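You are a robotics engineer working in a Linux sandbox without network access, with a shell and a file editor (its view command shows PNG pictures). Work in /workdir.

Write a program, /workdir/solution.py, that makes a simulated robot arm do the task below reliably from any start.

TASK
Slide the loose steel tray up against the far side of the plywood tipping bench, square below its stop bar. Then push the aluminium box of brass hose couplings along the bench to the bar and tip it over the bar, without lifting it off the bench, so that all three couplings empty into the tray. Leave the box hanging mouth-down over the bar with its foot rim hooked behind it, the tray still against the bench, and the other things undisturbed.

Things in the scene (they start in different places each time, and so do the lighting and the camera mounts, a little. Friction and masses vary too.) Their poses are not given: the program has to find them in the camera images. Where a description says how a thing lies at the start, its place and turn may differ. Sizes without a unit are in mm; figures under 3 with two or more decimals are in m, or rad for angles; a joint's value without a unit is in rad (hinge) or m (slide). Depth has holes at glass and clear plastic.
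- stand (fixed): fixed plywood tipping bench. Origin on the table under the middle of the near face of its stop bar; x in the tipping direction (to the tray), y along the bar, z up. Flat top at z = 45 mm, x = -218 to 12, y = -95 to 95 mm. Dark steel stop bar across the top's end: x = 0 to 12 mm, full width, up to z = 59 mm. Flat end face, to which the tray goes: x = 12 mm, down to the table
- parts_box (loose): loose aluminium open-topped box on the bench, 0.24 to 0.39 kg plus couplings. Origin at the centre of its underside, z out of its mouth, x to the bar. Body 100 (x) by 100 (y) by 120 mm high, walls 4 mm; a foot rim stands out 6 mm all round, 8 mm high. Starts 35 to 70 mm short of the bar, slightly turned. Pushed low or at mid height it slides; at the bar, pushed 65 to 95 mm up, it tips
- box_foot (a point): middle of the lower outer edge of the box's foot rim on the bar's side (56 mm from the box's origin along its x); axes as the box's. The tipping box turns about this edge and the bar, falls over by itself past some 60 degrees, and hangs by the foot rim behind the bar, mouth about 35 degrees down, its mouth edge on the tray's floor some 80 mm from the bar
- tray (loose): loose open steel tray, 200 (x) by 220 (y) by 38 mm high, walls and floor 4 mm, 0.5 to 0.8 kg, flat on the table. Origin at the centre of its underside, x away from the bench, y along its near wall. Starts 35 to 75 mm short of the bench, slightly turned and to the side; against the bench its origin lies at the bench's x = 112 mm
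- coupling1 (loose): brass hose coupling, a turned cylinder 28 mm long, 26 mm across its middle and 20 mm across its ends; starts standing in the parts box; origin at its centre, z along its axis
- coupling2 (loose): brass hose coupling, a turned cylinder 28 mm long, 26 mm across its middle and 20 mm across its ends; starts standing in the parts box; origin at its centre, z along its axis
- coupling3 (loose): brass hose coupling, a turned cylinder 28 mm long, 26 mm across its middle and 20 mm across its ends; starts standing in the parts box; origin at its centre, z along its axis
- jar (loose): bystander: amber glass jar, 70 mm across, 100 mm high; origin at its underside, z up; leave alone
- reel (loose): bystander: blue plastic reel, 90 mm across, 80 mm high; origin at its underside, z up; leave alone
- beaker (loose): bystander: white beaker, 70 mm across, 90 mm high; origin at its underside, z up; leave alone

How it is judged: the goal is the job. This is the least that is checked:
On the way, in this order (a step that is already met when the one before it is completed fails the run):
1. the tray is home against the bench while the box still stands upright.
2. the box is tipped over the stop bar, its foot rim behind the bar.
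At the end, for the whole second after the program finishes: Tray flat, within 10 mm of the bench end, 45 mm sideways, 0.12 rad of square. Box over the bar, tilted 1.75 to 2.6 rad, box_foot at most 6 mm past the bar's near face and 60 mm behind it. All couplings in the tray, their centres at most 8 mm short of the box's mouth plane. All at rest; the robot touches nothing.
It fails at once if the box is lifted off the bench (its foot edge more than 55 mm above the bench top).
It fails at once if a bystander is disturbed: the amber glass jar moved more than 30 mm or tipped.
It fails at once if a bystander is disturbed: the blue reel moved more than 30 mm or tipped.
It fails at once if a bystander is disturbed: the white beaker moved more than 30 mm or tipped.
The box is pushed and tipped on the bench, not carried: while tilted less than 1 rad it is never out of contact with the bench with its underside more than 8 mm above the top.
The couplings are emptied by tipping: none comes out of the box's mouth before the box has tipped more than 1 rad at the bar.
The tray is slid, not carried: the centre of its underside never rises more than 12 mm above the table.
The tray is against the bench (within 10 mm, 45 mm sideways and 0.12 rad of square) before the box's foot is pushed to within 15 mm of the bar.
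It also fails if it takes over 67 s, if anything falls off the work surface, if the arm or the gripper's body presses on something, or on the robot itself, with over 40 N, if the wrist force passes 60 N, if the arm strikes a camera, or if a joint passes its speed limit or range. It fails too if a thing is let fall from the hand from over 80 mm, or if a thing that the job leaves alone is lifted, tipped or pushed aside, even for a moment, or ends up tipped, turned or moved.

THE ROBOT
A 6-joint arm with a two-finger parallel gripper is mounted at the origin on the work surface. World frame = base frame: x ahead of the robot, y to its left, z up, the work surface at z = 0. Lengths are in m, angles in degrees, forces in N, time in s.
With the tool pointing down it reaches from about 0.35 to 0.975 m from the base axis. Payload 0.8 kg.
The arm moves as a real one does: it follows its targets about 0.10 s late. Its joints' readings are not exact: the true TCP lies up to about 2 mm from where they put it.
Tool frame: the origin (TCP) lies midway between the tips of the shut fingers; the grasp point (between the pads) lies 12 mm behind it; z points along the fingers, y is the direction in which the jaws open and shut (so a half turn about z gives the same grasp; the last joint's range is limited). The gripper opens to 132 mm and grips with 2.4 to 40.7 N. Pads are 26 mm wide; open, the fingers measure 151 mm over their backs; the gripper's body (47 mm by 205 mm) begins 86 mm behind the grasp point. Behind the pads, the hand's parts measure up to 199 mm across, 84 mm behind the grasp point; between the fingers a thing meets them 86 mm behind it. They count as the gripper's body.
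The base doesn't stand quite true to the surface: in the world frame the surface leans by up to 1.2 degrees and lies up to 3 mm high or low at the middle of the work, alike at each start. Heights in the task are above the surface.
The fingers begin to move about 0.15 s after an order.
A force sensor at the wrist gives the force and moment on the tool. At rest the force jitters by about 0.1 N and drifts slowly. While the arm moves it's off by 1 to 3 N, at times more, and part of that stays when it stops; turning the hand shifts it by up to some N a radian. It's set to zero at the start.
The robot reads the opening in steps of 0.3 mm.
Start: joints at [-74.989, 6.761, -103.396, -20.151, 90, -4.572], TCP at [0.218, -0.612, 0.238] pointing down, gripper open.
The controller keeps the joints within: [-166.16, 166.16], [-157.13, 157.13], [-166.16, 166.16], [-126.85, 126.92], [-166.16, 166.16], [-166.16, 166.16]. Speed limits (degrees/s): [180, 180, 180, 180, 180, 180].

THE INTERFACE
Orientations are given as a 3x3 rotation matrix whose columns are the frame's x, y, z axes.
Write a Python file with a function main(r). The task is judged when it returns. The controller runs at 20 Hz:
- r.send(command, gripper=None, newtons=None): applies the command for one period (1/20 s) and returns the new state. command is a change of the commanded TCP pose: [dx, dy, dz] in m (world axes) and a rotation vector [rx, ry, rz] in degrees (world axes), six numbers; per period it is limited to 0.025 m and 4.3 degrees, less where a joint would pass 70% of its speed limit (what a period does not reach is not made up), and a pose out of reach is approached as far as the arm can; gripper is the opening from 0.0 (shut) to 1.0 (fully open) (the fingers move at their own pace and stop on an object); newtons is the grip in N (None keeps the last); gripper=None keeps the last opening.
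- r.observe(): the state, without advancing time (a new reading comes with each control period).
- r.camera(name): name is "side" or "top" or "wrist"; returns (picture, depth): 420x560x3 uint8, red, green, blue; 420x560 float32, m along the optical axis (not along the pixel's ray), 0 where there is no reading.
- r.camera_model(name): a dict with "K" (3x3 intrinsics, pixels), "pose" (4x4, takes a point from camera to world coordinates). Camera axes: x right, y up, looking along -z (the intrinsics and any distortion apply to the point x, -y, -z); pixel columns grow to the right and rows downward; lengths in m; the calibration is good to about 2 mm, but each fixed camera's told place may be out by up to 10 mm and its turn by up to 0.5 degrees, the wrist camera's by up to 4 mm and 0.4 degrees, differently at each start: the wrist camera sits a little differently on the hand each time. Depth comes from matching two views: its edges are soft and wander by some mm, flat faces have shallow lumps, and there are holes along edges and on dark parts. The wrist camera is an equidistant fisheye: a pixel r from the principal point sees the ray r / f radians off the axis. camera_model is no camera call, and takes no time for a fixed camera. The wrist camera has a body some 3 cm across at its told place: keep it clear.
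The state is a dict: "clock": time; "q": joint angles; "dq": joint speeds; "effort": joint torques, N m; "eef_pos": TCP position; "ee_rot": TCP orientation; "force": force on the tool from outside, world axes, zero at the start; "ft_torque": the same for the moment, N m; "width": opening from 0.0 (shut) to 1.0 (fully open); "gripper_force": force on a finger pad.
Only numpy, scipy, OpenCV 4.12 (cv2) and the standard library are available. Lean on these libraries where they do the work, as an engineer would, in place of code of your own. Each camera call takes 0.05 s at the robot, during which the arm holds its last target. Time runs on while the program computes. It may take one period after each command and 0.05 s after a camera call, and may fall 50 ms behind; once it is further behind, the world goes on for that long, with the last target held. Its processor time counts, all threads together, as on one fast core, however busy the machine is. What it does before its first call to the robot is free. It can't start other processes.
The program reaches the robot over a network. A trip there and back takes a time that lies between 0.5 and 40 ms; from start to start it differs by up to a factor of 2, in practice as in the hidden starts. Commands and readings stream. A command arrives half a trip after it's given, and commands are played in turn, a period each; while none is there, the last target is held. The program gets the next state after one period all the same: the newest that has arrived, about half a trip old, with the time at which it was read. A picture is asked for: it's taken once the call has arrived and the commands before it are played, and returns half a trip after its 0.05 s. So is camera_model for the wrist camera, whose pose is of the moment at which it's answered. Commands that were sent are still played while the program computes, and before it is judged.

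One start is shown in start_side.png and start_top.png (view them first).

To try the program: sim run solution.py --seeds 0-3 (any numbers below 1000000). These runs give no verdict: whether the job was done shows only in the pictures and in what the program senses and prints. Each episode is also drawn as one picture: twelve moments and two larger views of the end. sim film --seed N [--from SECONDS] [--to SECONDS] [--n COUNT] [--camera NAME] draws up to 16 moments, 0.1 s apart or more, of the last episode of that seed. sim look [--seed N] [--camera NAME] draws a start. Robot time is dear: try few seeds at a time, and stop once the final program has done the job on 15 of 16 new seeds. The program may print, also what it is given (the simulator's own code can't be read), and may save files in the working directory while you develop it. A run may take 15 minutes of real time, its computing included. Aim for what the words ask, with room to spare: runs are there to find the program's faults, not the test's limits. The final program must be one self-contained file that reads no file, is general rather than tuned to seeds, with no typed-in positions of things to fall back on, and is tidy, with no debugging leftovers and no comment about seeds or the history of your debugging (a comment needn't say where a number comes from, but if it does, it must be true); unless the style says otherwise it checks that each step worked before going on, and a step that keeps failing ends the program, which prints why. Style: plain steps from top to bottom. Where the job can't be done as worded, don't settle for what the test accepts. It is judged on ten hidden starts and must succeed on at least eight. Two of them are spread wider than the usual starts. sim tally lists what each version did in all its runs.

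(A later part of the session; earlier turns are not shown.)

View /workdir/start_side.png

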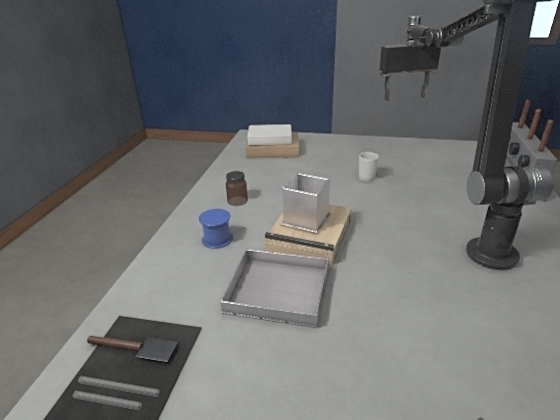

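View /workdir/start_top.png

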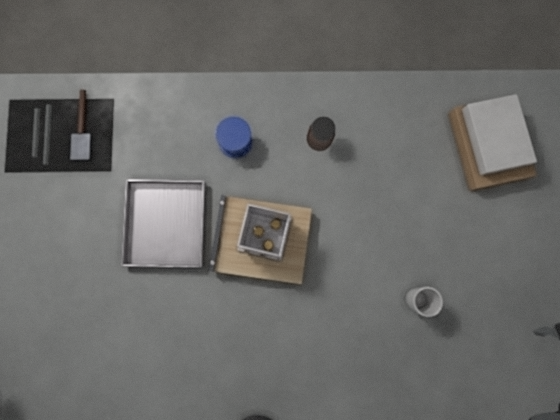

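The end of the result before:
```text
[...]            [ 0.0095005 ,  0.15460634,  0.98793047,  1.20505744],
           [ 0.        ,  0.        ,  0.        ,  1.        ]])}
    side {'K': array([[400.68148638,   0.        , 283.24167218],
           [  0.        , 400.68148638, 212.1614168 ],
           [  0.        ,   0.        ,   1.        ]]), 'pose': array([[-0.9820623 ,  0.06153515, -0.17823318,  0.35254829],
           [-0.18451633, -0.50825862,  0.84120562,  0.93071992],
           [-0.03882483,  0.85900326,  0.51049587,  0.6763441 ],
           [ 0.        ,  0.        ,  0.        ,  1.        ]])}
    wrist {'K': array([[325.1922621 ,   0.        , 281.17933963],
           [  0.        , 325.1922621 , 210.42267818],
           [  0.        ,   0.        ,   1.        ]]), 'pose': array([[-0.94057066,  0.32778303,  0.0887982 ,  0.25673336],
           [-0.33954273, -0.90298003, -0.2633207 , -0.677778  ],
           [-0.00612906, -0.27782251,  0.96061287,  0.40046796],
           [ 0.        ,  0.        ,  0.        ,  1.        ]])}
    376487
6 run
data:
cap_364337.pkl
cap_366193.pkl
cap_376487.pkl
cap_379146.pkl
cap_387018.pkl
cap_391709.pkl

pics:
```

```bash
cd /workdir; cat > viz.py <<'E'
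import numpy as np, pickle, glob, cv2
def cloud(dep,m):
    K=m['K'];P=m['pose']
    v,u=np.mgrid[:420,:560]
    p=np.stack([(u-K[0,2])/K[0,0]*dep,-(v-K[1,2])/K[1,1]*dep,-dep],-1)
    return p@P[:3,:3].T+P[:3,3]
rows=[];r2=[]
for f in sorted(glob.glob('data/cap*.pkl')):
    d=pickle.load(open(f,'rb'))
    (im,dep),m=d['top']
    p=cloud(dep,m); ok=(dep>0)&(abs(p[...,2])<.025)
    for i in range(4):
        A=np.c_[p[ok][:,:2],np.ones(ok.sum())]; c=np.linalg.lstsq(A,p[ok][:,2],rcond=None)[0]
        h=p[...,2]-p[...,:2]@c[:2]-c[2]; ok=(dep>0)&(abs(h)<.006)
    print(f,c,h[ok].std())
    H=cv2.applyColorMap(np.clip((h+.01)/.18*255,0,255).astype('u1'),cv2.COLORMAP_TURBO);H[dep==0]=0
    rows.append(np.hstack([im[...,::-1],H,d['side'][0][0][...,::-1]]))
cv2.imwrite('a.png',np.vstack(rows[:3]));cv2.imwrite('b.png',np.vstack(rows[3:]))
cv2.imwrite('c.png',d['wrist'][0][0][...,::-1])
E
python3 viz.py
```

View /workdir/a.png

View /workdir/b.png

View /workdir/c.png

```text
data/cap_364337.pkl [ 0.0112981   0.0153817  -0.00878608] 0.0027202627014307305
data/cap_366193.pkl [ 0.0104409   0.00805856 -0.01707981] 0.0027319641990743116
data/cap_376487.pkl [ 0.01320911  0.00799829 -0.00746473] 0.0027012185433800276
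data/cap_379146.pkl [0.01694588 0.00906271 0.00281897] 0.0027044633163077194
data/cap_387018.pkl [ 0.01203256  0.0093739  -0.000764  ] 0.002684067570258267
data/cap_391709.pkl [ 0.01208185  0.00187303 -0.00360434] 0.002717963634719183
```

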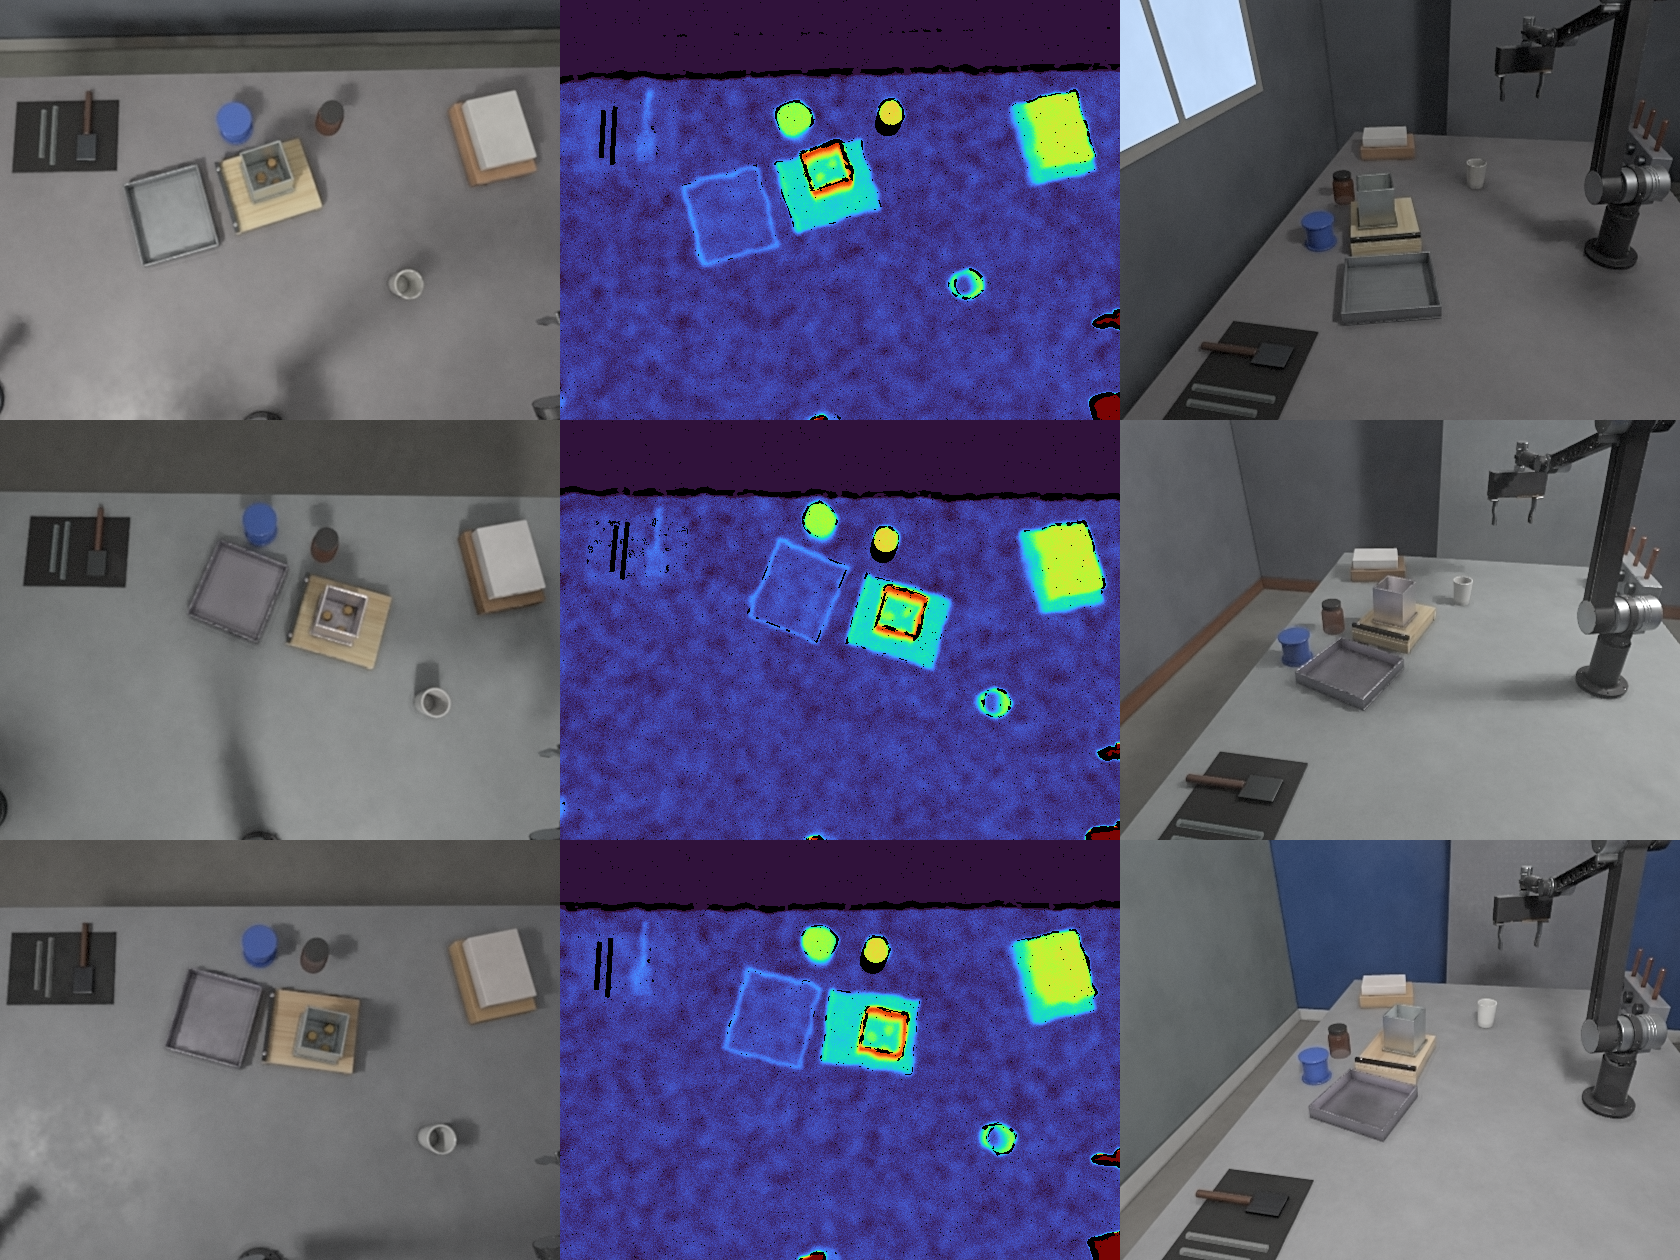

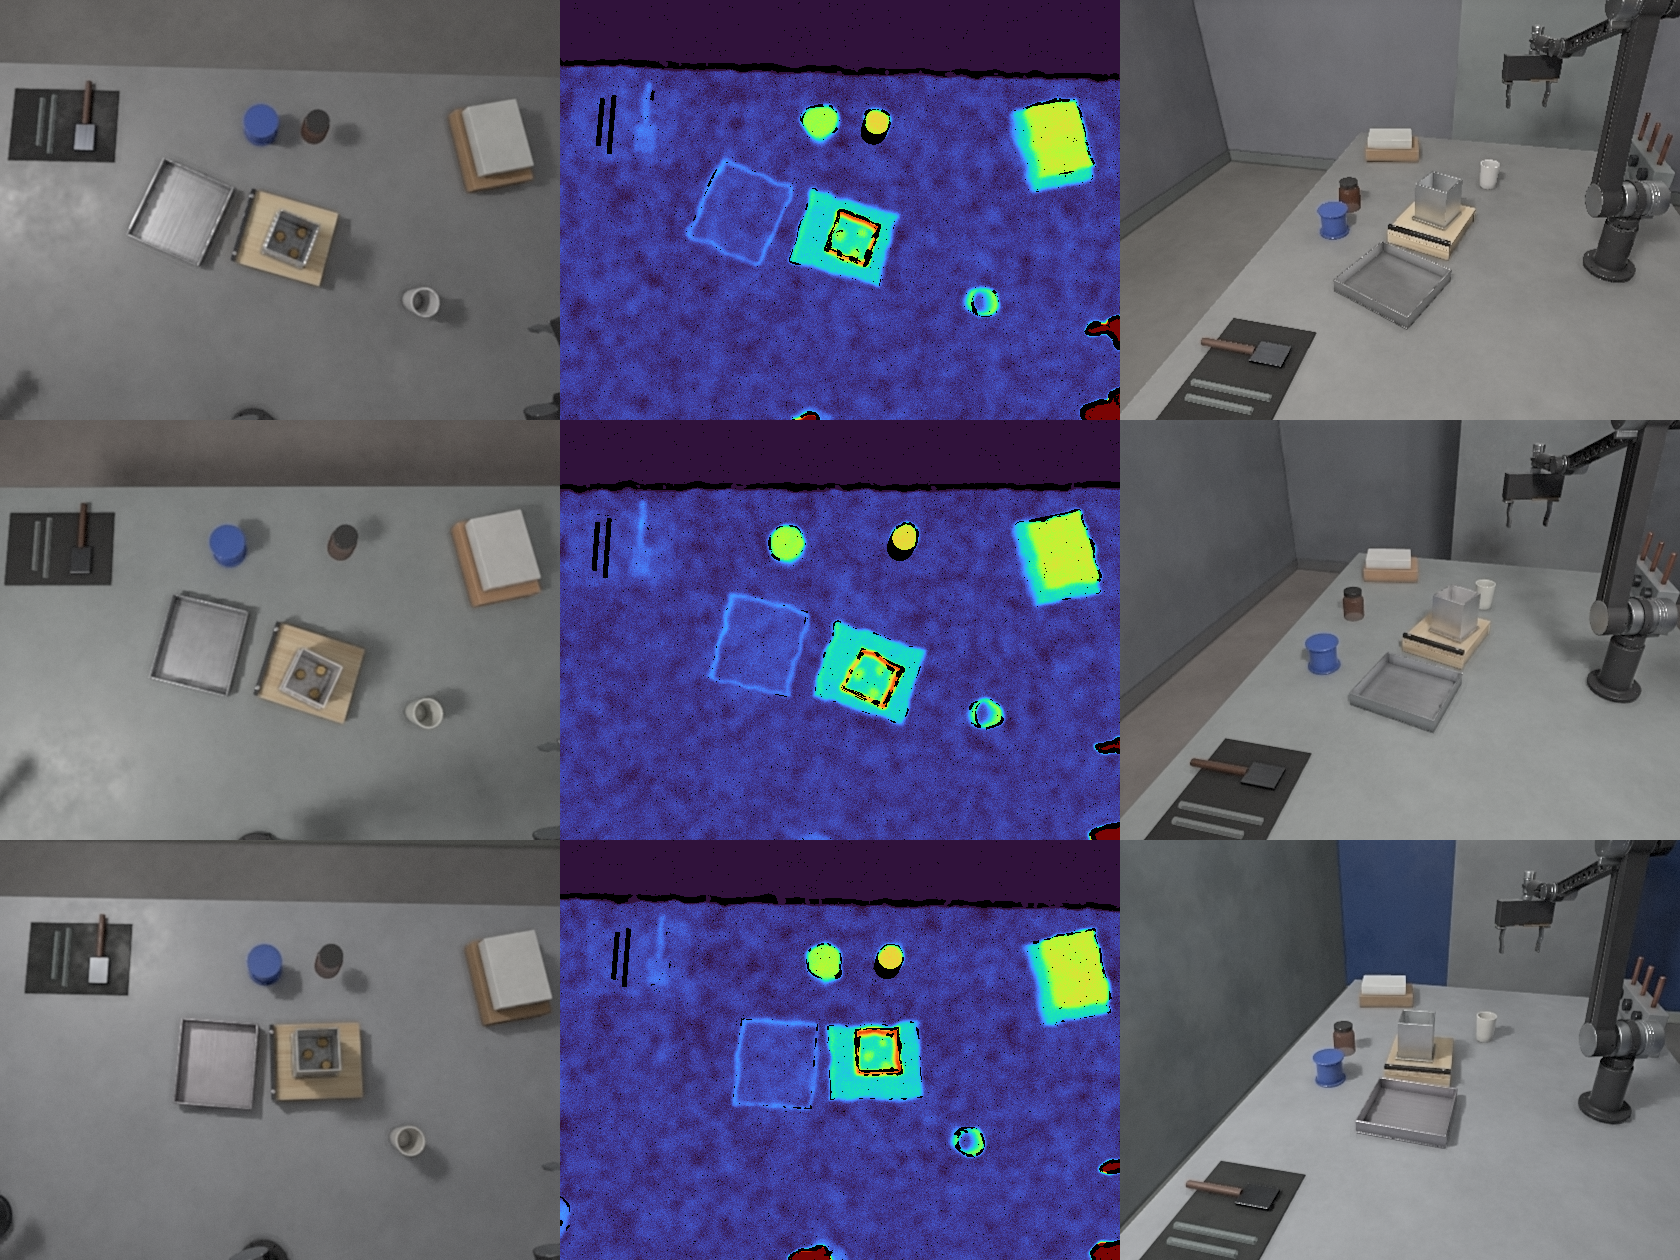

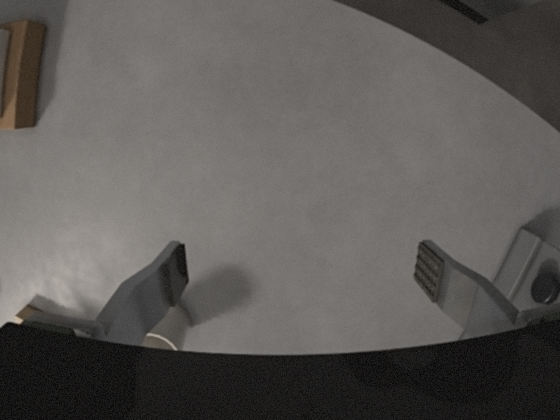

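```bash
cd /workdir; cat > cap2.py <<'E'
import numpy as np, pickle
from scipy.spatial.transform import Rotation as Ro
np.set_printoptions(precision=4,suppress=True)
def down(y):
    c,s=np.cos(y),np.sin(y); return np.array([[c,s,0],[s,-c,0],[0,0,-1.]])
def main(r):
    s=r.observe(); d={}
    for n in ("top","side"): d[n]=(r.camera(n), r.camera_model(n))
    P=s['eef_pos'].copy();R=s['ee_rot'].copy()
    def go(p,Rn,T,g=None):
        nonlocal P,R
        n=int(T*20); dp=np.array(p)-P; dr=Ro.from_matrix(Rn@R.T).as_rotvec(degrees=True)
        t=np.linspace(0,1,n+1); w=np.diff(t*t*(3-2*t))
        for a in w: s=r.send(np.r_[dp*a,dr*a],gripper=g)
        P=np.array(p);R=Rn
        for i in range(12):
            s=r.send(np.zeros(6))
            if i%3==2: print(s['clock'],(s['eef_pos']-P)*1000,Ro.from_matrix(s['ee_rot']@R.T).as_rotvec(degrees=True),s['force'])
        print('q',s['q'])
    go([.58,.0,.30],down(0),3.)
    d['w1']=(r.camera('wrist'),r.camera_model('wrist'))
    go([.58,.2,.2],down(0),1.5)
    d['w2']=(r.camera('wrist'),r.camera_model('wrist'))
    go([.58,.05,.25],down(np.pi/2),2)
    d['w3']=(r.camera('wrist'),r.camera_model('wrist'))
    go([.58,.15,.25],down(np.pi/2),1.5,0.)
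    d['w4']=(r.camera('wrist'),r.camera_model('wrist'))
    k=int(abs(d['top'][1]['pose'][0,3])*1e6)
    pickle.dump(d,open(f'data/w_{k}.pkl','wb')); print(k)
E
sim run cap2.py --seeds 1-2
cat > viz2.py <<'E'
import numpy as np, pickle, glob, cv2
def cloud(dep,m):
    K=m['K'];P=m['pose']
    v,u=np.mgrid[:420,:560]
    x=(u-K[0,2])/K[0,0];y=(v-K[1,2])/K[1,1];t=np.hypot(x,y)+1e-9;k=np.tan(t)/t
    p=np.stack([x*k*dep,-y*k*dep,-dep],-1)
    return p@P[:3,:3].T+P[:3,3]
for j,f in enumerate(sorted(glob.glob('data/w_*.pkl'))):
  d=pickle.load(open(f,'rb'));rows=[]
  for n in ('w1','w2','w3','w4'):
    (im,dep),m=d[n]
    p=cloud(dep,m); ok=(dep>0)&(abs(p[...,2])<.025)
    for i in range(4):
        A=np.c_[p[ok][:,:2]-[.58,.1],np.ones(ok.sum())]; c=np.linalg.lstsq(A,p[ok][:,2],rcond=None)[0]
        h=p[...,2]-(p[...,:2]-[.58,.1])@c[:2]-c[2]; ok=(dep>0)&(abs(h)<.003)
    print(f,c,h[ok].std())
    H=cv2.applyColorMap(np.clip((h+.01)/.18*255,0,255).astype('u1'),cv2.COLORMAP_TURBO);H[dep==0]=0
    G=np.full((420,560),-1.);q=p[dep>0];hh=h[dep>0];a=((.85-q[:,0])/.0012).astype(int);b=((.45-q[:,1])/.0012).astype(int);o=(a>=0)&(a<420)&(b>=0)&(b<560)
    np.maximum.at(G,(a[o],b[o]),hh[o]);G2=cv2.applyColorMap(np.clip((G+.01)/.18*255,0,255).astype('u1'),cv2.COLORMAP_TURBO);G2[G==-1]=0
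    rows.append(np.hstack([im[...,::-1],H,G2]))
  cv2.imwrite('ab'[j]+'.png',np.vstack(rows))
E
python3 viz2.py
```

View /workdir/b.png

```text
seed 1: ran (12.21 s)
  peaks (forces smoothed over 0.04 s; joint_speed as a share of its limit): {'wrist_N': 1.89, 'joint_speed': 0.45}
  printed:
    3.2833 [-3.5615 -4.8177  2.7132] [-0.2603 -0.869  -0.3036] [ 0.5026  1.3291 -0.075 ]
    3.4333 [-3.2207 -4.6868  2.8026] [-0.235  -0.8733 -0.2921] [0.2771 1.3819 0.1857]
    3.5833 [-3.0882 -4.6593  2.9529] [-0.226  -0.8864 -0.2931] [ 0.3326  1.5364 -0.2262]
    3.7333 [-3.0533 -4.6817  3.0226] [-0.229  -0.8921 -0.2946] [ 0.4022  1.5172 -0.1772]
    q [  -5.559    -6.0243 -108.2888  -13.1742   89.8562   -5.2655]
    5.475 [-3.5177 -5.1676  2.4643] [-0.303  -0.8508 -0.2974] [0.2529 1.1264 0.0416]
    5.625 [-3.5952 -4.7735  2.4477] [-0.1969 -0.8277 -0.3145] [0.105  1.3628 0.039 ]
    5.775 [-3.5319 -4.7528  2.5505] [-0.1926 -0.842  -0.3131] [0.1818 1.2795 0.1457]
    5.925 [-3.4908 -4.707   2.5958] [-0.1806 -0.8452 -0.3141] [ 0.2126  1.3457 -0.0046]
    q [  13.9766    3.058  -112.5184  -26.352    89.6185   14.2881]
    8.1667 [-4.5732 -9.3899 -3.4673] [ 0.5483  0.3282 -0.4038] [-0.7805  2.0475 -0.1542]
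    8.3167 [-3.2602 -9.4901  0.6607] [ 0.7171 -0.0492 -0.4793] [-1.2348  1.8524 -0.0218]
    8.4667 [-3.0868 -8.2419  2.1057] [ 0.807  -0.1649 -0.4871] [-1.0766  2.0558 -0.1361]
    8.6167 [-3.0477 -6.6348  2.7555] [ 0.8498 -0.219  -0.4004] [-1.1248  2.2331 -0.1524]
    q [  -1.1818   -3.6137 -112.2557  -18.8465   90.8534  -90.7799]
    10.3583 [-3.8953 -2.6211  3.023 ] [ 0.4414 -0.3002  0.105 ] [-0.5271  1.053   0.2061]
    10.5083 [-3.1908 -4.7266  3.0361] [ 0.6857 -0.268  -0.2146] [-0.4458  1.901  -0.1557]
    10.6583 [-2.9573 -5.4333  3.0125] [ 0.8436 -0.2401 -0.3469] [-0.9809  2.1545  0.0771]
    10.8083 [-2.8011 -6.4845  3.0004] [ 0.6549 -0.2684 -0.3766] [-1.0385  2.125   0.0146]
    q [   8.7293   -1.4547 -110.2158  -19.1278   90.6053  -80.8922]
    364337
seed 2: ran (12.26 s)
  peaks (forces smoothed over 0.04 s; joint_speed as a share of its limit): {'wrist_N': 1.89, 'joint_speed': 0.45}
  printed:
    3.2917 [-3.6118 -4.7701  2.6923] [-0.2483 -0.8699 -0.3057] [ 0.0657 -0.0133 -0.0346]
    3.4417 [-3.2422 -4.6497  2.7969] [-0.2225 -0.874  -0.2942] [0.0294 0.3066 0.1665]
    3.5917 [-3.1088 -4.6545  2.9273] [-0.2237 -0.8839 -0.2927] [0.1214 0.1074 0.1552]
    3.7417 [-3.0704 -4.6793  2.9792] [-0.2268 -0.8889 -0.2939] [0.0237 0.1504 0.0672]
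    q [  -5.5597   -6.0239 -108.2927  -13.1751   89.858    -5.2669]
    5.4917 [-3.5856 -5.0732  2.4558] [-0.2787 -0.8405 -0.2949] [-0.2659  0.233   0.0483]
    5.6417 [-3.5836 -4.7951  2.4476] [-0.1861 -0.8268 -0.3211] [-0.1543  0.4379  0.0947]
    5.7917 [-3.5107 -4.8265  2.577 ] [-0.1905 -0.8467 -0.322 ] [-0.0948  0.2219  0.1096]
    5.9417 [-3.4894 -4.7814  2.5948] [-0.183  -0.8474 -0.3205] [-0.2657  0.339   0.2906]
    q [  13.9708    3.0547 -112.5227  -26.3545   89.6156   14.2888]
    8.2 [-4.6843 -9.2498 -3.8175] [ 0.5276  0.364  -0.381 ] [-0.5873  0.3047 -0.0989]
    8.35 [-3.2827 -9.5202  0.48  ] [ 0.6977 -0.0336 -0.4673] [-0.6238  0.379   0.0498]
    8.5 [-3.1109 -8.4109  2.0124] [ 0.7982 -0.1547 -0.4983] [-0.4249 -0.027  -0.2454]
    8.65 [-3.0487 -6.771   2.7458] [ 0.8454 -0.2174 -0.4104] [-0.5567 -0.0017 -0.0968]
    q [  -1.1936   -3.6138 -112.2565  -18.8454   90.849   -90.7817]
    10.4 [-4.011  -1.9341  3.0205] [ 0.5772 -0.2779  0.1189] [-1.0607 -0.0693 -0.1786]
    10.55 [-3.2539 -4.2641  3.0434] [ 0.7938 -0.2521 -0.2103] [-0.3895  0.5897 -0.1985]
    10.7 [-3.0044 -5.3266  3.0153] [ 0.8759 -0.2339 -0.3501] [-0.2055  0.9126 -0.0596]
    10.85 [-2.8197 -6.4408  2.9995] [ 0.6674 -0.2658 -0.3765] [-0.7881  0.1261 -0.0815]
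    q [   8.7287   -1.4561 -110.2171  -19.127    90.6182  -80.8928]
    379146
seed 1 drawn, picture: /workdir/pics/film_8_1.png
seed 2 drawn, picture: /workdir/pics/film_8_2.png
2 run
data/w_364337.pkl [0.01057514 0.00745815 0.00152028] 0.0010676898848382623
data/w_364337.pkl [0.01187173 0.00828734 0.00132451] 0.0012848033075010116
data/w_364337.pkl [0.01097169 0.00411003 0.00130785] 0.0010097856145882488
data/w_364337.pkl [0.01131675 0.00365254 0.00153451] 0.001024675997431821
data/w_379146.pkl [ 0.01230056  0.00273915 -0.00140042] 0.0010688219220852569
data/w_379146.pkl [ 0.01303427  0.00294603 -0.00040577] 0.0011561858906433936
data/w_379146.pkl [ 0.01549413  0.00598919 -0.000954  ] 0.0010216121199649892
data/w_379146.pkl [ 0.01583208  0.00500751 -0.0008724 ] 0.0010204782585997358
```

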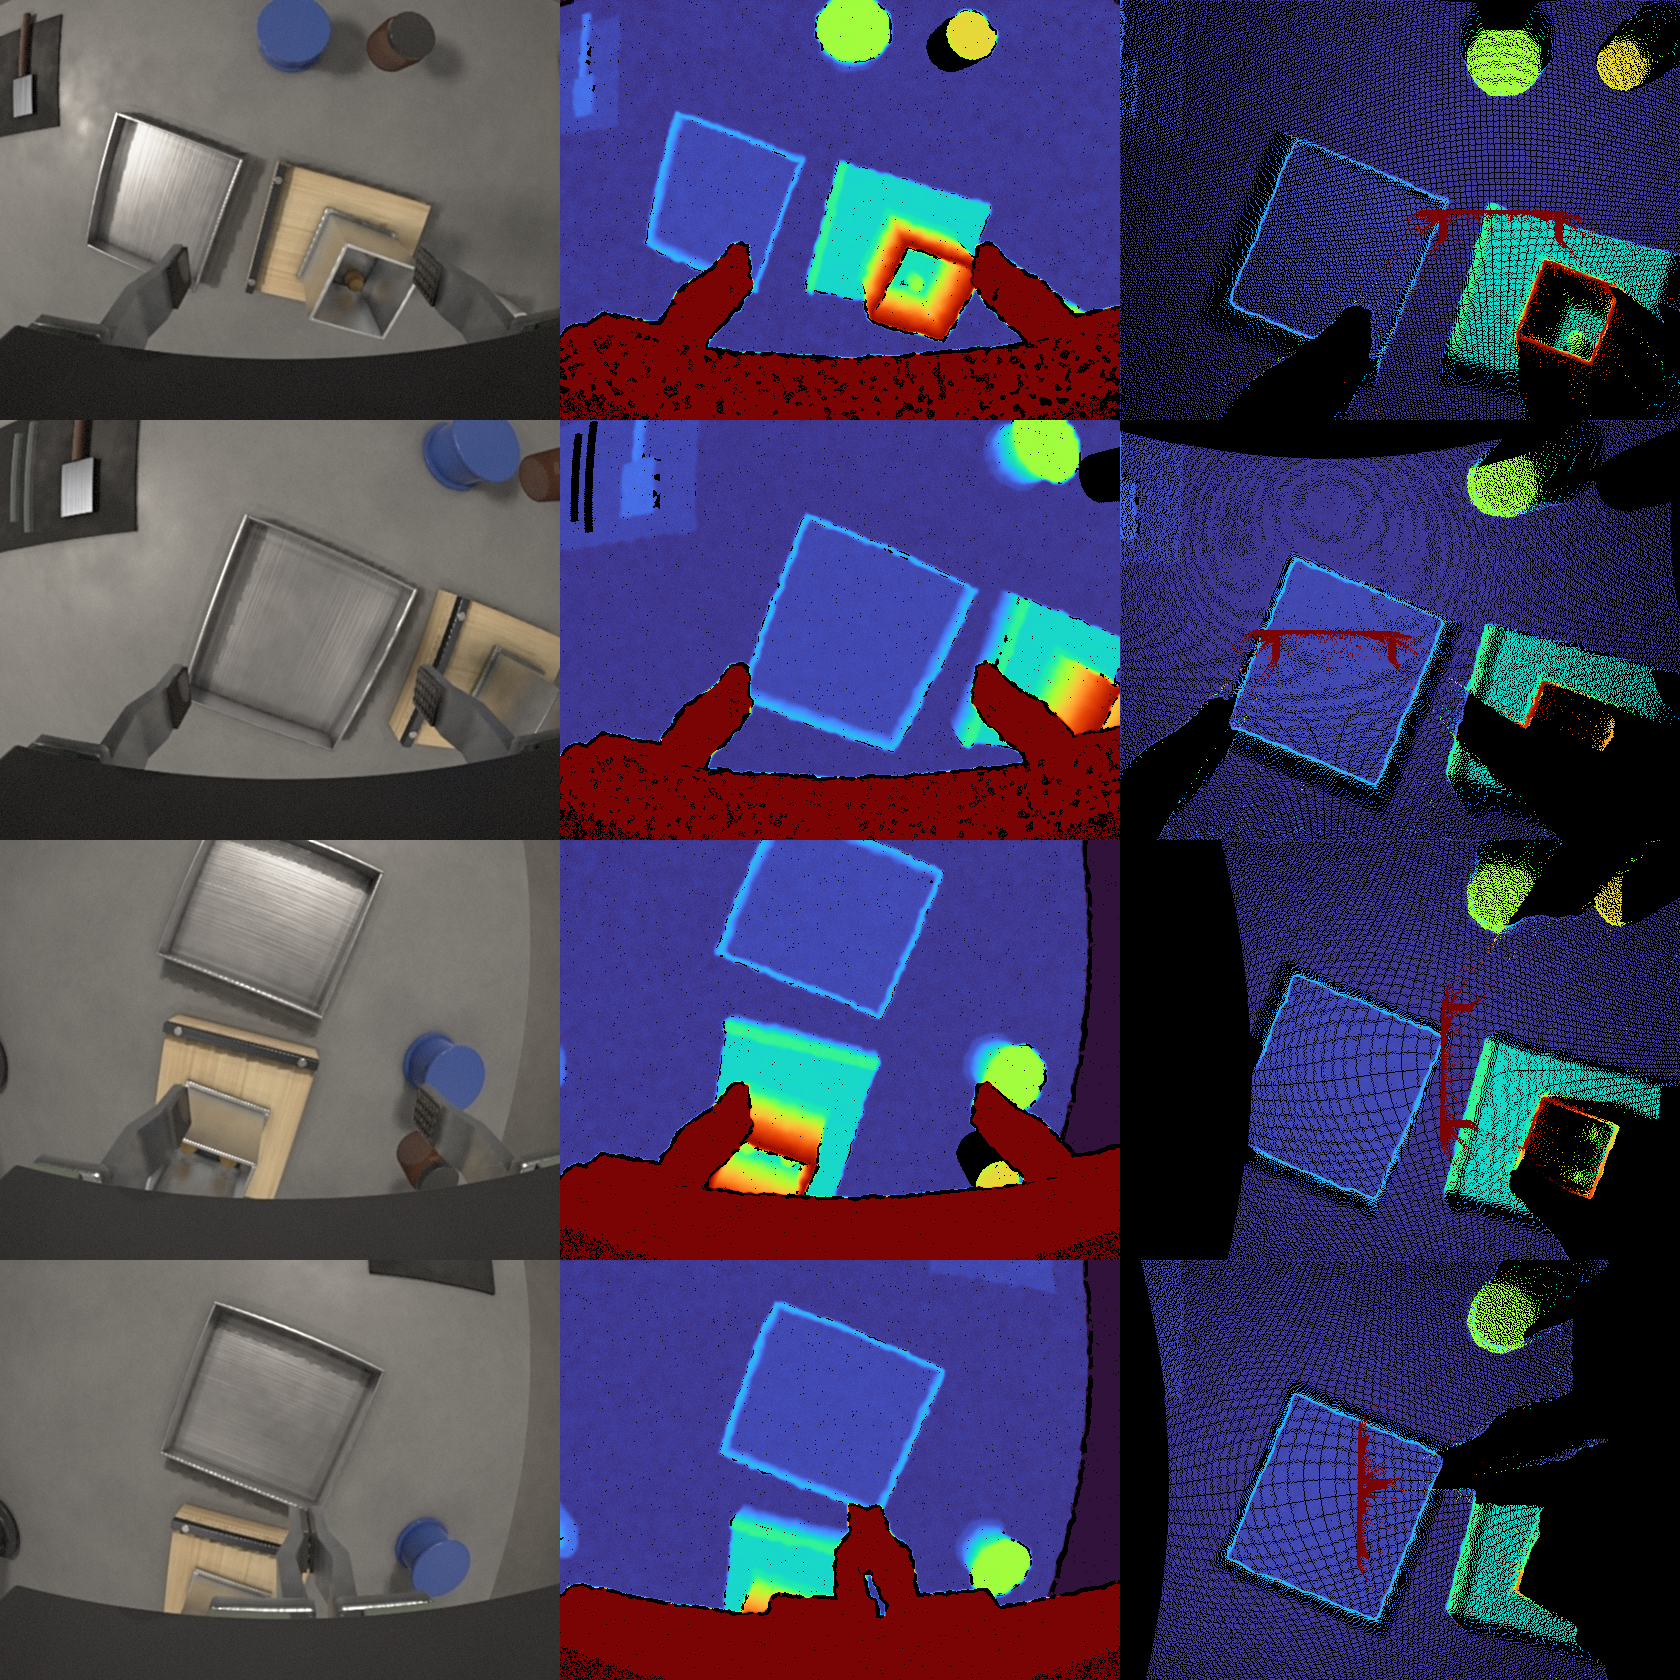

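```bash
cd /workdir; cat > solution.py <<'E'
"""Slide the tray home against the bench, push the box to the stop bar and tip it over.

Lengths are in metres and angles in radians. Most of the work is done in the bench's frame:
x in the tipping direction, y along the bar, z up from the table.
"""
import cv2
import numpy as np
from scipy.optimize import least_squares
from scipy.spatial.transform import Rotation

PERIOD = 0.05

BENCH_SIZE = (0.230, 0.190)
BENCH_MID_X = -0.103
BENCH_TOP = 0.045
BENCH_END = 0.012
TRAY_SIZE = (0.196, 0.216)          # between the middles of the walls
TRAY_HOME_X = 0.112
BOX_SIZE = (0.096, 0.096)           # between the middles of the walls
BOX_HALF = 0.050
BOX_FOOT = 0.056
RIM_HEIGHT = 0.008

JAW_RANGE = 0.132
PAD_HALF = 0.013
CAMERA_OFFSET = 0.076               # of the wrist camera from the TCP, along the tool's x


class StepFailed(Exception):
    """A step did not work; the message says why."""


# ---------------------------------------------------------------- geometry

def pose(x=0.0, y=0.0, z=0.0, yaw=0.0):
    T = np.eye(4)
    T[:3, :3] = Rotation.from_euler("z", yaw).as_matrix()
    T[:3, 3] = x, y, z
    return T


def apply(T, points):
    return points @ T[:3, :3].T + T[:3, 3]


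def to_local(xy, place):
    """Plane points as seen from place = (x, y, yaw)."""
    c, s = np.cos(place[2]), np.sin(place[2])
    return (xy - place[:2]) @ np.array([[c, -s], [s, c]])


def hand(x, y, z, yaw, lean=0.0):
    """Tool pose pointing down; a lean swings the fingertips towards +x of the frame."""
    T = pose(x, y, z)
    T[:3, :3] = Rotation.from_euler("xzy", [np.pi, yaw, -lean]).as_matrix()
    return T


# ---------------------------------------------------------------- seeing

def capture(r, name):
    """Picture, world point of each pixel, and which pixels have depth."""
    picture, depth = r.camera(name)
    model = r.camera_model(name)
    K = model["K"]
    rows, cols = np.indices(depth.shape)
    x, y = (cols - K[0, 2]) / K[0, 0], (rows - K[1, 2]) / K[1, 1]
    if name == "wrist":
        angle = np.hypot(x, y) + 1e-9
        x, y = x * np.tan(angle) / angle, y * np.tan(angle) / angle
    points = apply(model["pose"], np.dstack([x, -y, -np.ones_like(x)]) * depth[..., None])
    return picture, points, depth > 0


def fit_table(points):
    """Frame on the work surface below the world's origin, z along the surface's normal."""
    points = points[::7]
    A = np.c_[points[:, :2], np.ones(len(points))]
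    height = points[:, 2]
    for band in (0.035, 0.012, 0.006, 0.003):
        near = np.abs(height) < band
        plane = np.linalg.lstsq(A[near], points[near, 2], rcond=None)[0]
        height = points[:, 2] - A @ plane
    T = pose(z=plane[2])
    T[:3, :3] = Rotation.from_rotvec([plane[1], -plane[0], 0.0]).as_matrix()
    return T


def search(points, weights, template, centre, reach, yaws, cell=0.005):
    """Best (x, y, yaw) and score of a template, a function of x and y, on weighted points."""
    half = round(0.14 / cell)
    grid = np.arange(-half, half + 1) * cell
    kernel = template(*np.meshgrid(grid, grid, indexing="ij")).astype(np.float32)
    steps = round(reach / cell)
    n = 2 * (steps + half) + 1
    index = np.round((points[:, :2] - centre) / cell).astype(int) + steps + half
    inside = ((index >= 0) & (index < n)).all(axis=1)
    flat = index[inside] @ [n, 1]
    evidence = np.bincount(flat, weights[inside], n * n) / np.bincount(flat, None, n * n).clip(1)
    evidence = evidence.reshape(n, n).astype(np.float32)
    best = (-np.inf, None)
    for yaw in yaws:
        turn = cv2.getRotationMatrix2D((half, half), np.degrees(yaw), 1.0)
        scores = cv2.matchTemplate(evidence, cv2.warpAffine(kernel, turn, kernel.shape), cv2.TM_CCORR)
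        _, score, _, (j, i) = cv2.minMaxLoc(scores)
        if score > best[0]:
            best = (score, np.r_[centre + (np.array([i, j]) - steps) * cell, yaw])
    return best[1], best[0] / kernel.clip(0).sum()


def outside(x, y, size):
    """How far points lie outside a centred rectangle (negative inside)."""
    return np.maximum(np.abs(x) - size[0] / 2, np.abs(y) - size[1] / 2)


def slab(size):
    return lambda x, y: 2.0 * (outside(x, y, size) < 0) - (outside(x, y, size) < 0.018)


def walls(size):
    return lambda x, y: np.exp(-0.5 * (outside(x, y, size) / 0.005) ** 2)


def fit_outline(points, size, place, what):
    """Refine the (x, y, yaw) of a rectangle from points on its outline."""
    def misfit(p, xy):
        return outside(*to_local(xy, p).T, size)

    for band in (0.015, 0.007):
        xy = points[np.abs(misfit(place, points[:, :2])) < band, :2]
        if len(xy) < 100:
            raise StepFailed(f"the {what} is not to be seen")
        place = least_squares(misfit, place, args=(xy[::1 + len(xy) // 1500],),
                              loss="soft_l1", f_scale=0.0015).x
    return place


def between(values, low, high):
    return (values > low) & (values < high)


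def find_bench_roughly(r):
    """The bench's frame from the top camera: a slab with a tall box on it and a tray at its end."""
    _, points, valid = capture(r, "top")
    table = fit_table(points[valid])
    p = apply(np.linalg.inv(table), points[valid])
    z = p[:, 2]
    weights = 1.0 * between(z, 0.030, 0.075) + 0.5 * between(z, 0.075, 0.18) - (z < 0.020)
    middle, score = search(p, weights, slab(BENCH_SIZE), np.array([0.6, 0.0]), 0.35,
                           np.radians(np.arange(0, 180, 3)))
    options = []
    for yaw in middle[2] + np.arange(4) * np.pi / 2:
        ahead = np.array([np.cos(yaw), np.sin(yaw)])
        _, tray_score = search(p, 1.0 * between(z, 0.010, 0.040), walls(TRAY_SIZE),
                               middle[:2] + 0.27 * ahead, 0.06, yaw + np.radians(np.arange(-21, 22, 3)))
        options.append((tray_score, yaw))
    tray_score, yaw = max(options)
    print(score, options)
    if score < 0.4 or tray_score < 0.2:
        raise StepFailed("the top camera shows no bench with a tray at its end")
    return table @ pose(*middle[:2], yaw=yaw) @ pose(x=-BENCH_MID_X)


def find_bench(points, valid, rough):
    """The bench's frame from the outline of its top in a wrist picture."""
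    table = fit_table(points[valid])
    p = apply(np.linalg.inv(table), points)
    z = p[..., 2]
    start = np.linalg.inv(table) @ rough @ pose(x=BENCH_MID_X)
    yaw = np.arctan2(start[1, 0], start[0, 0])
    weights = 1.0 * between(z, 0.035, 0.18) - (z < 0.020)
    middle, _ = search(p[valid], weights[valid], slab(BENCH_SIZE), start[:2, 3], 0.03,
                       yaw + np.radians(np.arange(-8, 9, 2)))
    beside_drop = cv2.dilate((valid & (z < 0.030)).astype(np.uint8), np.ones((7, 7))) > 0
    edge = p[valid & beside_drop & between(z, 0.039, 0.062)]
    middle = fit_outline(edge, BENCH_SIZE, middle, "bench")
    return table @ pose(*middle[:2], yaw=middle[2]) @ pose(x=-BENCH_MID_X)


def find_walls(p, chosen, size, centre, what):
    """(x, y, yaw) of an open rectangular vessel from points in the bench's frame."""
    place, score = search(p[chosen], np.ones(chosen.sum()), walls(size), np.array(centre), 0.08,
                          np.radians(np.arange(-30, 31, 3)))
    print(what, score)
    if score < 0.2:
        raise StepFailed(f"the {what} is not to be seen")
    return fit_outline(p[chosen], size, place, what)


def find_tray(p):
    chosen = between(p[:, 2], 0.018, 0.041) & (p[:, 0] > BENCH_END + 0.006)
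    return find_walls(p, chosen, TRAY_SIZE, (0.15, 0.0), "tray")


def find_box(p):
    chosen = between(p[:, 2], BENCH_TOP + 0.085, BENCH_TOP + 0.125)
    return find_walls(p, chosen, BOX_SIZE, (-0.10, 0.0), "upright box")
E
cat > off.py <<'E'
import pickle,glob,time,numpy as np
from solution import *
np.set_printoptions(precision=4,suppress=True)
class F:
    def __init__(s,d,w='w1'): s.d=d;s.w=w
    def camera(s,n): return s.d[s.w if n=='wrist' else n][0]
    def camera_model(s,n): return s.d[s.w if n=='wrist' else n][1]
def xy(B): return np.r_[B[:3,3],np.degrees(np.arctan2(B[1,0],B[0,0]))]
for f in sorted(glob.glob('data/cap*.pkl')):
    d=pickle.load(open(f,'rb'));t=time.process_time();print(f,xy(find_bench_roughly(F(d))),time.process_time()-t)
for f in sorted(glob.glob('data/w_*.pkl')):
    d=pickle.load(open(f,'rb'));R=find_bench_roughly(F(d));print(xy(R))
    for w in ('w1','w2','w3'):
      try:
        t=time.process_time();_,P,v=capture(F(d,w),'wrist');B=find_bench(P,v,R);p=apply(np.linalg.inv(B),P[v]);print(w,xy(B));print('  ',find_tray(p),find_box(p),time.process_time()-t)
      except StepFailed as e: print(e)
d=pickle.load(open('data/cap_376487.pkl','rb'));_,P,v=capture(F(d,'wrist'),'wrist');s=d['s']
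q=(P[v]-s['eef_pos'])@s['ee_rot']
for z in np.arange(0.004,-0.11,-0.006):
    m=(abs(q[:,2]-z)<.002)&(q[:,1]>0.03)&(q[:,1]<.11)&(abs(q[:,0])<.05)
    if m.sum()>3: print(round(z,3),m.sum(),np.percentile(q[m,0],[3,97]),np.percentile(q[m,1],[3,97]))
E
python3 off.py
```

```text
1.0356177 [(np.float32(0.7246199), np.float64(1.8325957145940461)), (np.float32(0.061387878), np.float64(3.4033920413889427)), (np.float32(0.17493002), np.float64(4.974188368183839)), (np.float32(0.14147186), np.float64(6.544984694978735))]
data/cap_364337.pkl [  0.5883   0.0894  -0.0008 105.0051] 0.422657968
1.0567151 [(np.float32(0.6687471), np.float64(1.3089969389957472)), (np.float32(0.09194723), np.float64(2.879793265790644)), (np.float32(0.23695111), np.float64(4.4505895925855405)), (np.float32(0.16562127), np.float64(6.021385919380437))]
data/cap_366193.pkl [ 0.6116 -0.0955 -0.0114 75.0024] 0.380702576
1.0885249 [(np.float32(0.70094675), np.float64(1.4660765716752369)), (np.float32(0.0689901), np.float64(3.0368728984701336)), (np.float32(0.19261107), np.float64(4.60766922526503)), (np.float32(0.1470337), np.float64(6.178465552059927))]
data/cap_376487.pkl [ 0.6107 -0.0326  0.0003 84.0033] 0.4041060489999999
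1.1446567 [(np.float32(0.63966703), np.float64(1.3089969389957472)), (np.float32(0.096248016), np.float64(2.879793265790644)), (np.float32(0.18879196), np.float64(4.4505895925855405)), (np.float32(0.1942637), np.float64(6.021385919380437))]
data/cap_379146.pkl [ 0.5216  0.0294  0.0119 75.0054] 0.40808736199999984
1.1121944 [(np.float32(0.68351287), np.float64(1.2566370614359172)), (np.float32(0.13440588), np.float64(2.827433388230814)), (np.float32(0.20128834), np.float64(4.39822971502571)), (np.float32(0.16390876), np.float64(5.969026041820607))]
data/cap_387018.pkl [ 0.4868 -0.0321  0.0048 72.0031] 0.40174837299999977
1.1023891 [(np.float32(0.6418171), np.float64(1.6231562043547265)), (np.float32(0.073331065), np.float64(3.1939525311496233)), (np.float32(0.17608717), np.float64(4.76474885794452)), (np.float32(0.13802208), np.float64(6.335545184739416))]
data/cap_391709.pkl [ 0.5096 -0.0221  0.0025 93.0004] 0.41067560400000014
1.0356177 [(np.float32(0.7246199), np.float64(1.8325957145940461)), (np.float32(0.061387878), np.float64(3.4033920413889427)), (np.float32(0.17493002), np.float64(4.974188368183839)), (np.float32(0.14147186), np.float64(6.544984694978735))]
[  0.5883   0.0894  -0.0008 105.0051]
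w1 [  0.593    0.0752   0.0016 106.825 ]
tray 0.70067537
upright box 0.75290316
   [ 0.1575 -0.0051 -0.0323] [-0.1063 -0.0209  0.0067] 0.2051259209999996
w2 [  0.5933   0.0755   0.0015 106.6379]
tray 0.741634
upright box 0.598298
   [ 0.1582 -0.0063 -0.0292] [-0.1055 -0.0231  0.0109] 0.33329924600000016
w3 [  0.5976   0.0727   0.0016 106.6508]
tray 0.50574905
upright box 0.812455
   [ 0.1604 -0.0007 -0.0259] [-0.1042 -0.0158  0.0132] 0.30155685899999973
1.1446567 [(np.float32(0.63966703), np.float64(1.3089969389957472)), (np.float32(0.096248016), np.float64(2.879793265790644)), (np.float32(0.18879196), np.float64(4.4505895925855405)), (np.float32(0.1942637), np.float64(6.021385919380437))]
[ 0.5216  0.0294  0.0119 75.0054]
w1 [ 0.5103  0.0214 -0.0024 74.3654]
tray 0.67100865
upright box 0.80805546
   [ 0.1724  0.0098 -0.123 ] [-0.1136  0.0024 -0.0985] 0.21574990800000027
w2 [ 0.5093  0.0245 -0.0013 74.7903]
tray 0.71015084
upright box 0.2178108
   [ 0.1713  0.0063 -0.1254] [-0.0239 -0.0459 -0.1246] 0.3140455950000005
w3 [ 0.5161  0.0251 -0.0023 74.5541]
tray 0.59351236
upright box 0.41676733
   [ 0.1704  0.0083 -0.1285] [-0.115   0.0038 -0.1039] 0.28666776200000044
0.004 23 [-0.0226  0.013 ] [0.0711 0.0929]
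-0.002 85 [-0.0131  0.0154] [0.069 0.079]
-0.008 154 [-0.0088  0.0156] [0.0683 0.0776]
-0.014 165 [-0.0106  0.016 ] [0.0684 0.0803]
-0.02 174 [-0.0119  0.0162] [0.0683 0.0778]
-0.026 293 [-0.0114  0.0153] [0.0688 0.0788]
-0.032 203 [-0.011   0.0159] [0.0705 0.0788]
-0.038 307 [-0.01    0.0162] [0.0712 0.0802]
-0.044 328 [-0.0089  0.0161] [0.0731 0.0824]
-0.05 330 [-0.0076  0.0156] [0.0745 0.081 ]
-0.056 220 [-0.0064  0.0155] [0.0744 0.0841]
-0.062 251 [-0.003   0.0157] [0.0736 0.0808]
-0.068 225 [0.0008 0.0159] [0.0719 0.0819]
-0.074 191 [0.0053 0.0157] [0.0702 0.0826]
-0.08 150 [0.0086 0.0162] [0.0562 0.0973]
-0.086 123 [0.0127 0.0203] [0.0391 0.0962]
-0.092 327 [0.0175 0.0219] [0.0389 0.0916]
-0.098 125 [0.0214 0.0243] [0.0315 0.0838]
-0.104 701 [0.0251 0.0269] [0.0311 0.0757]
```

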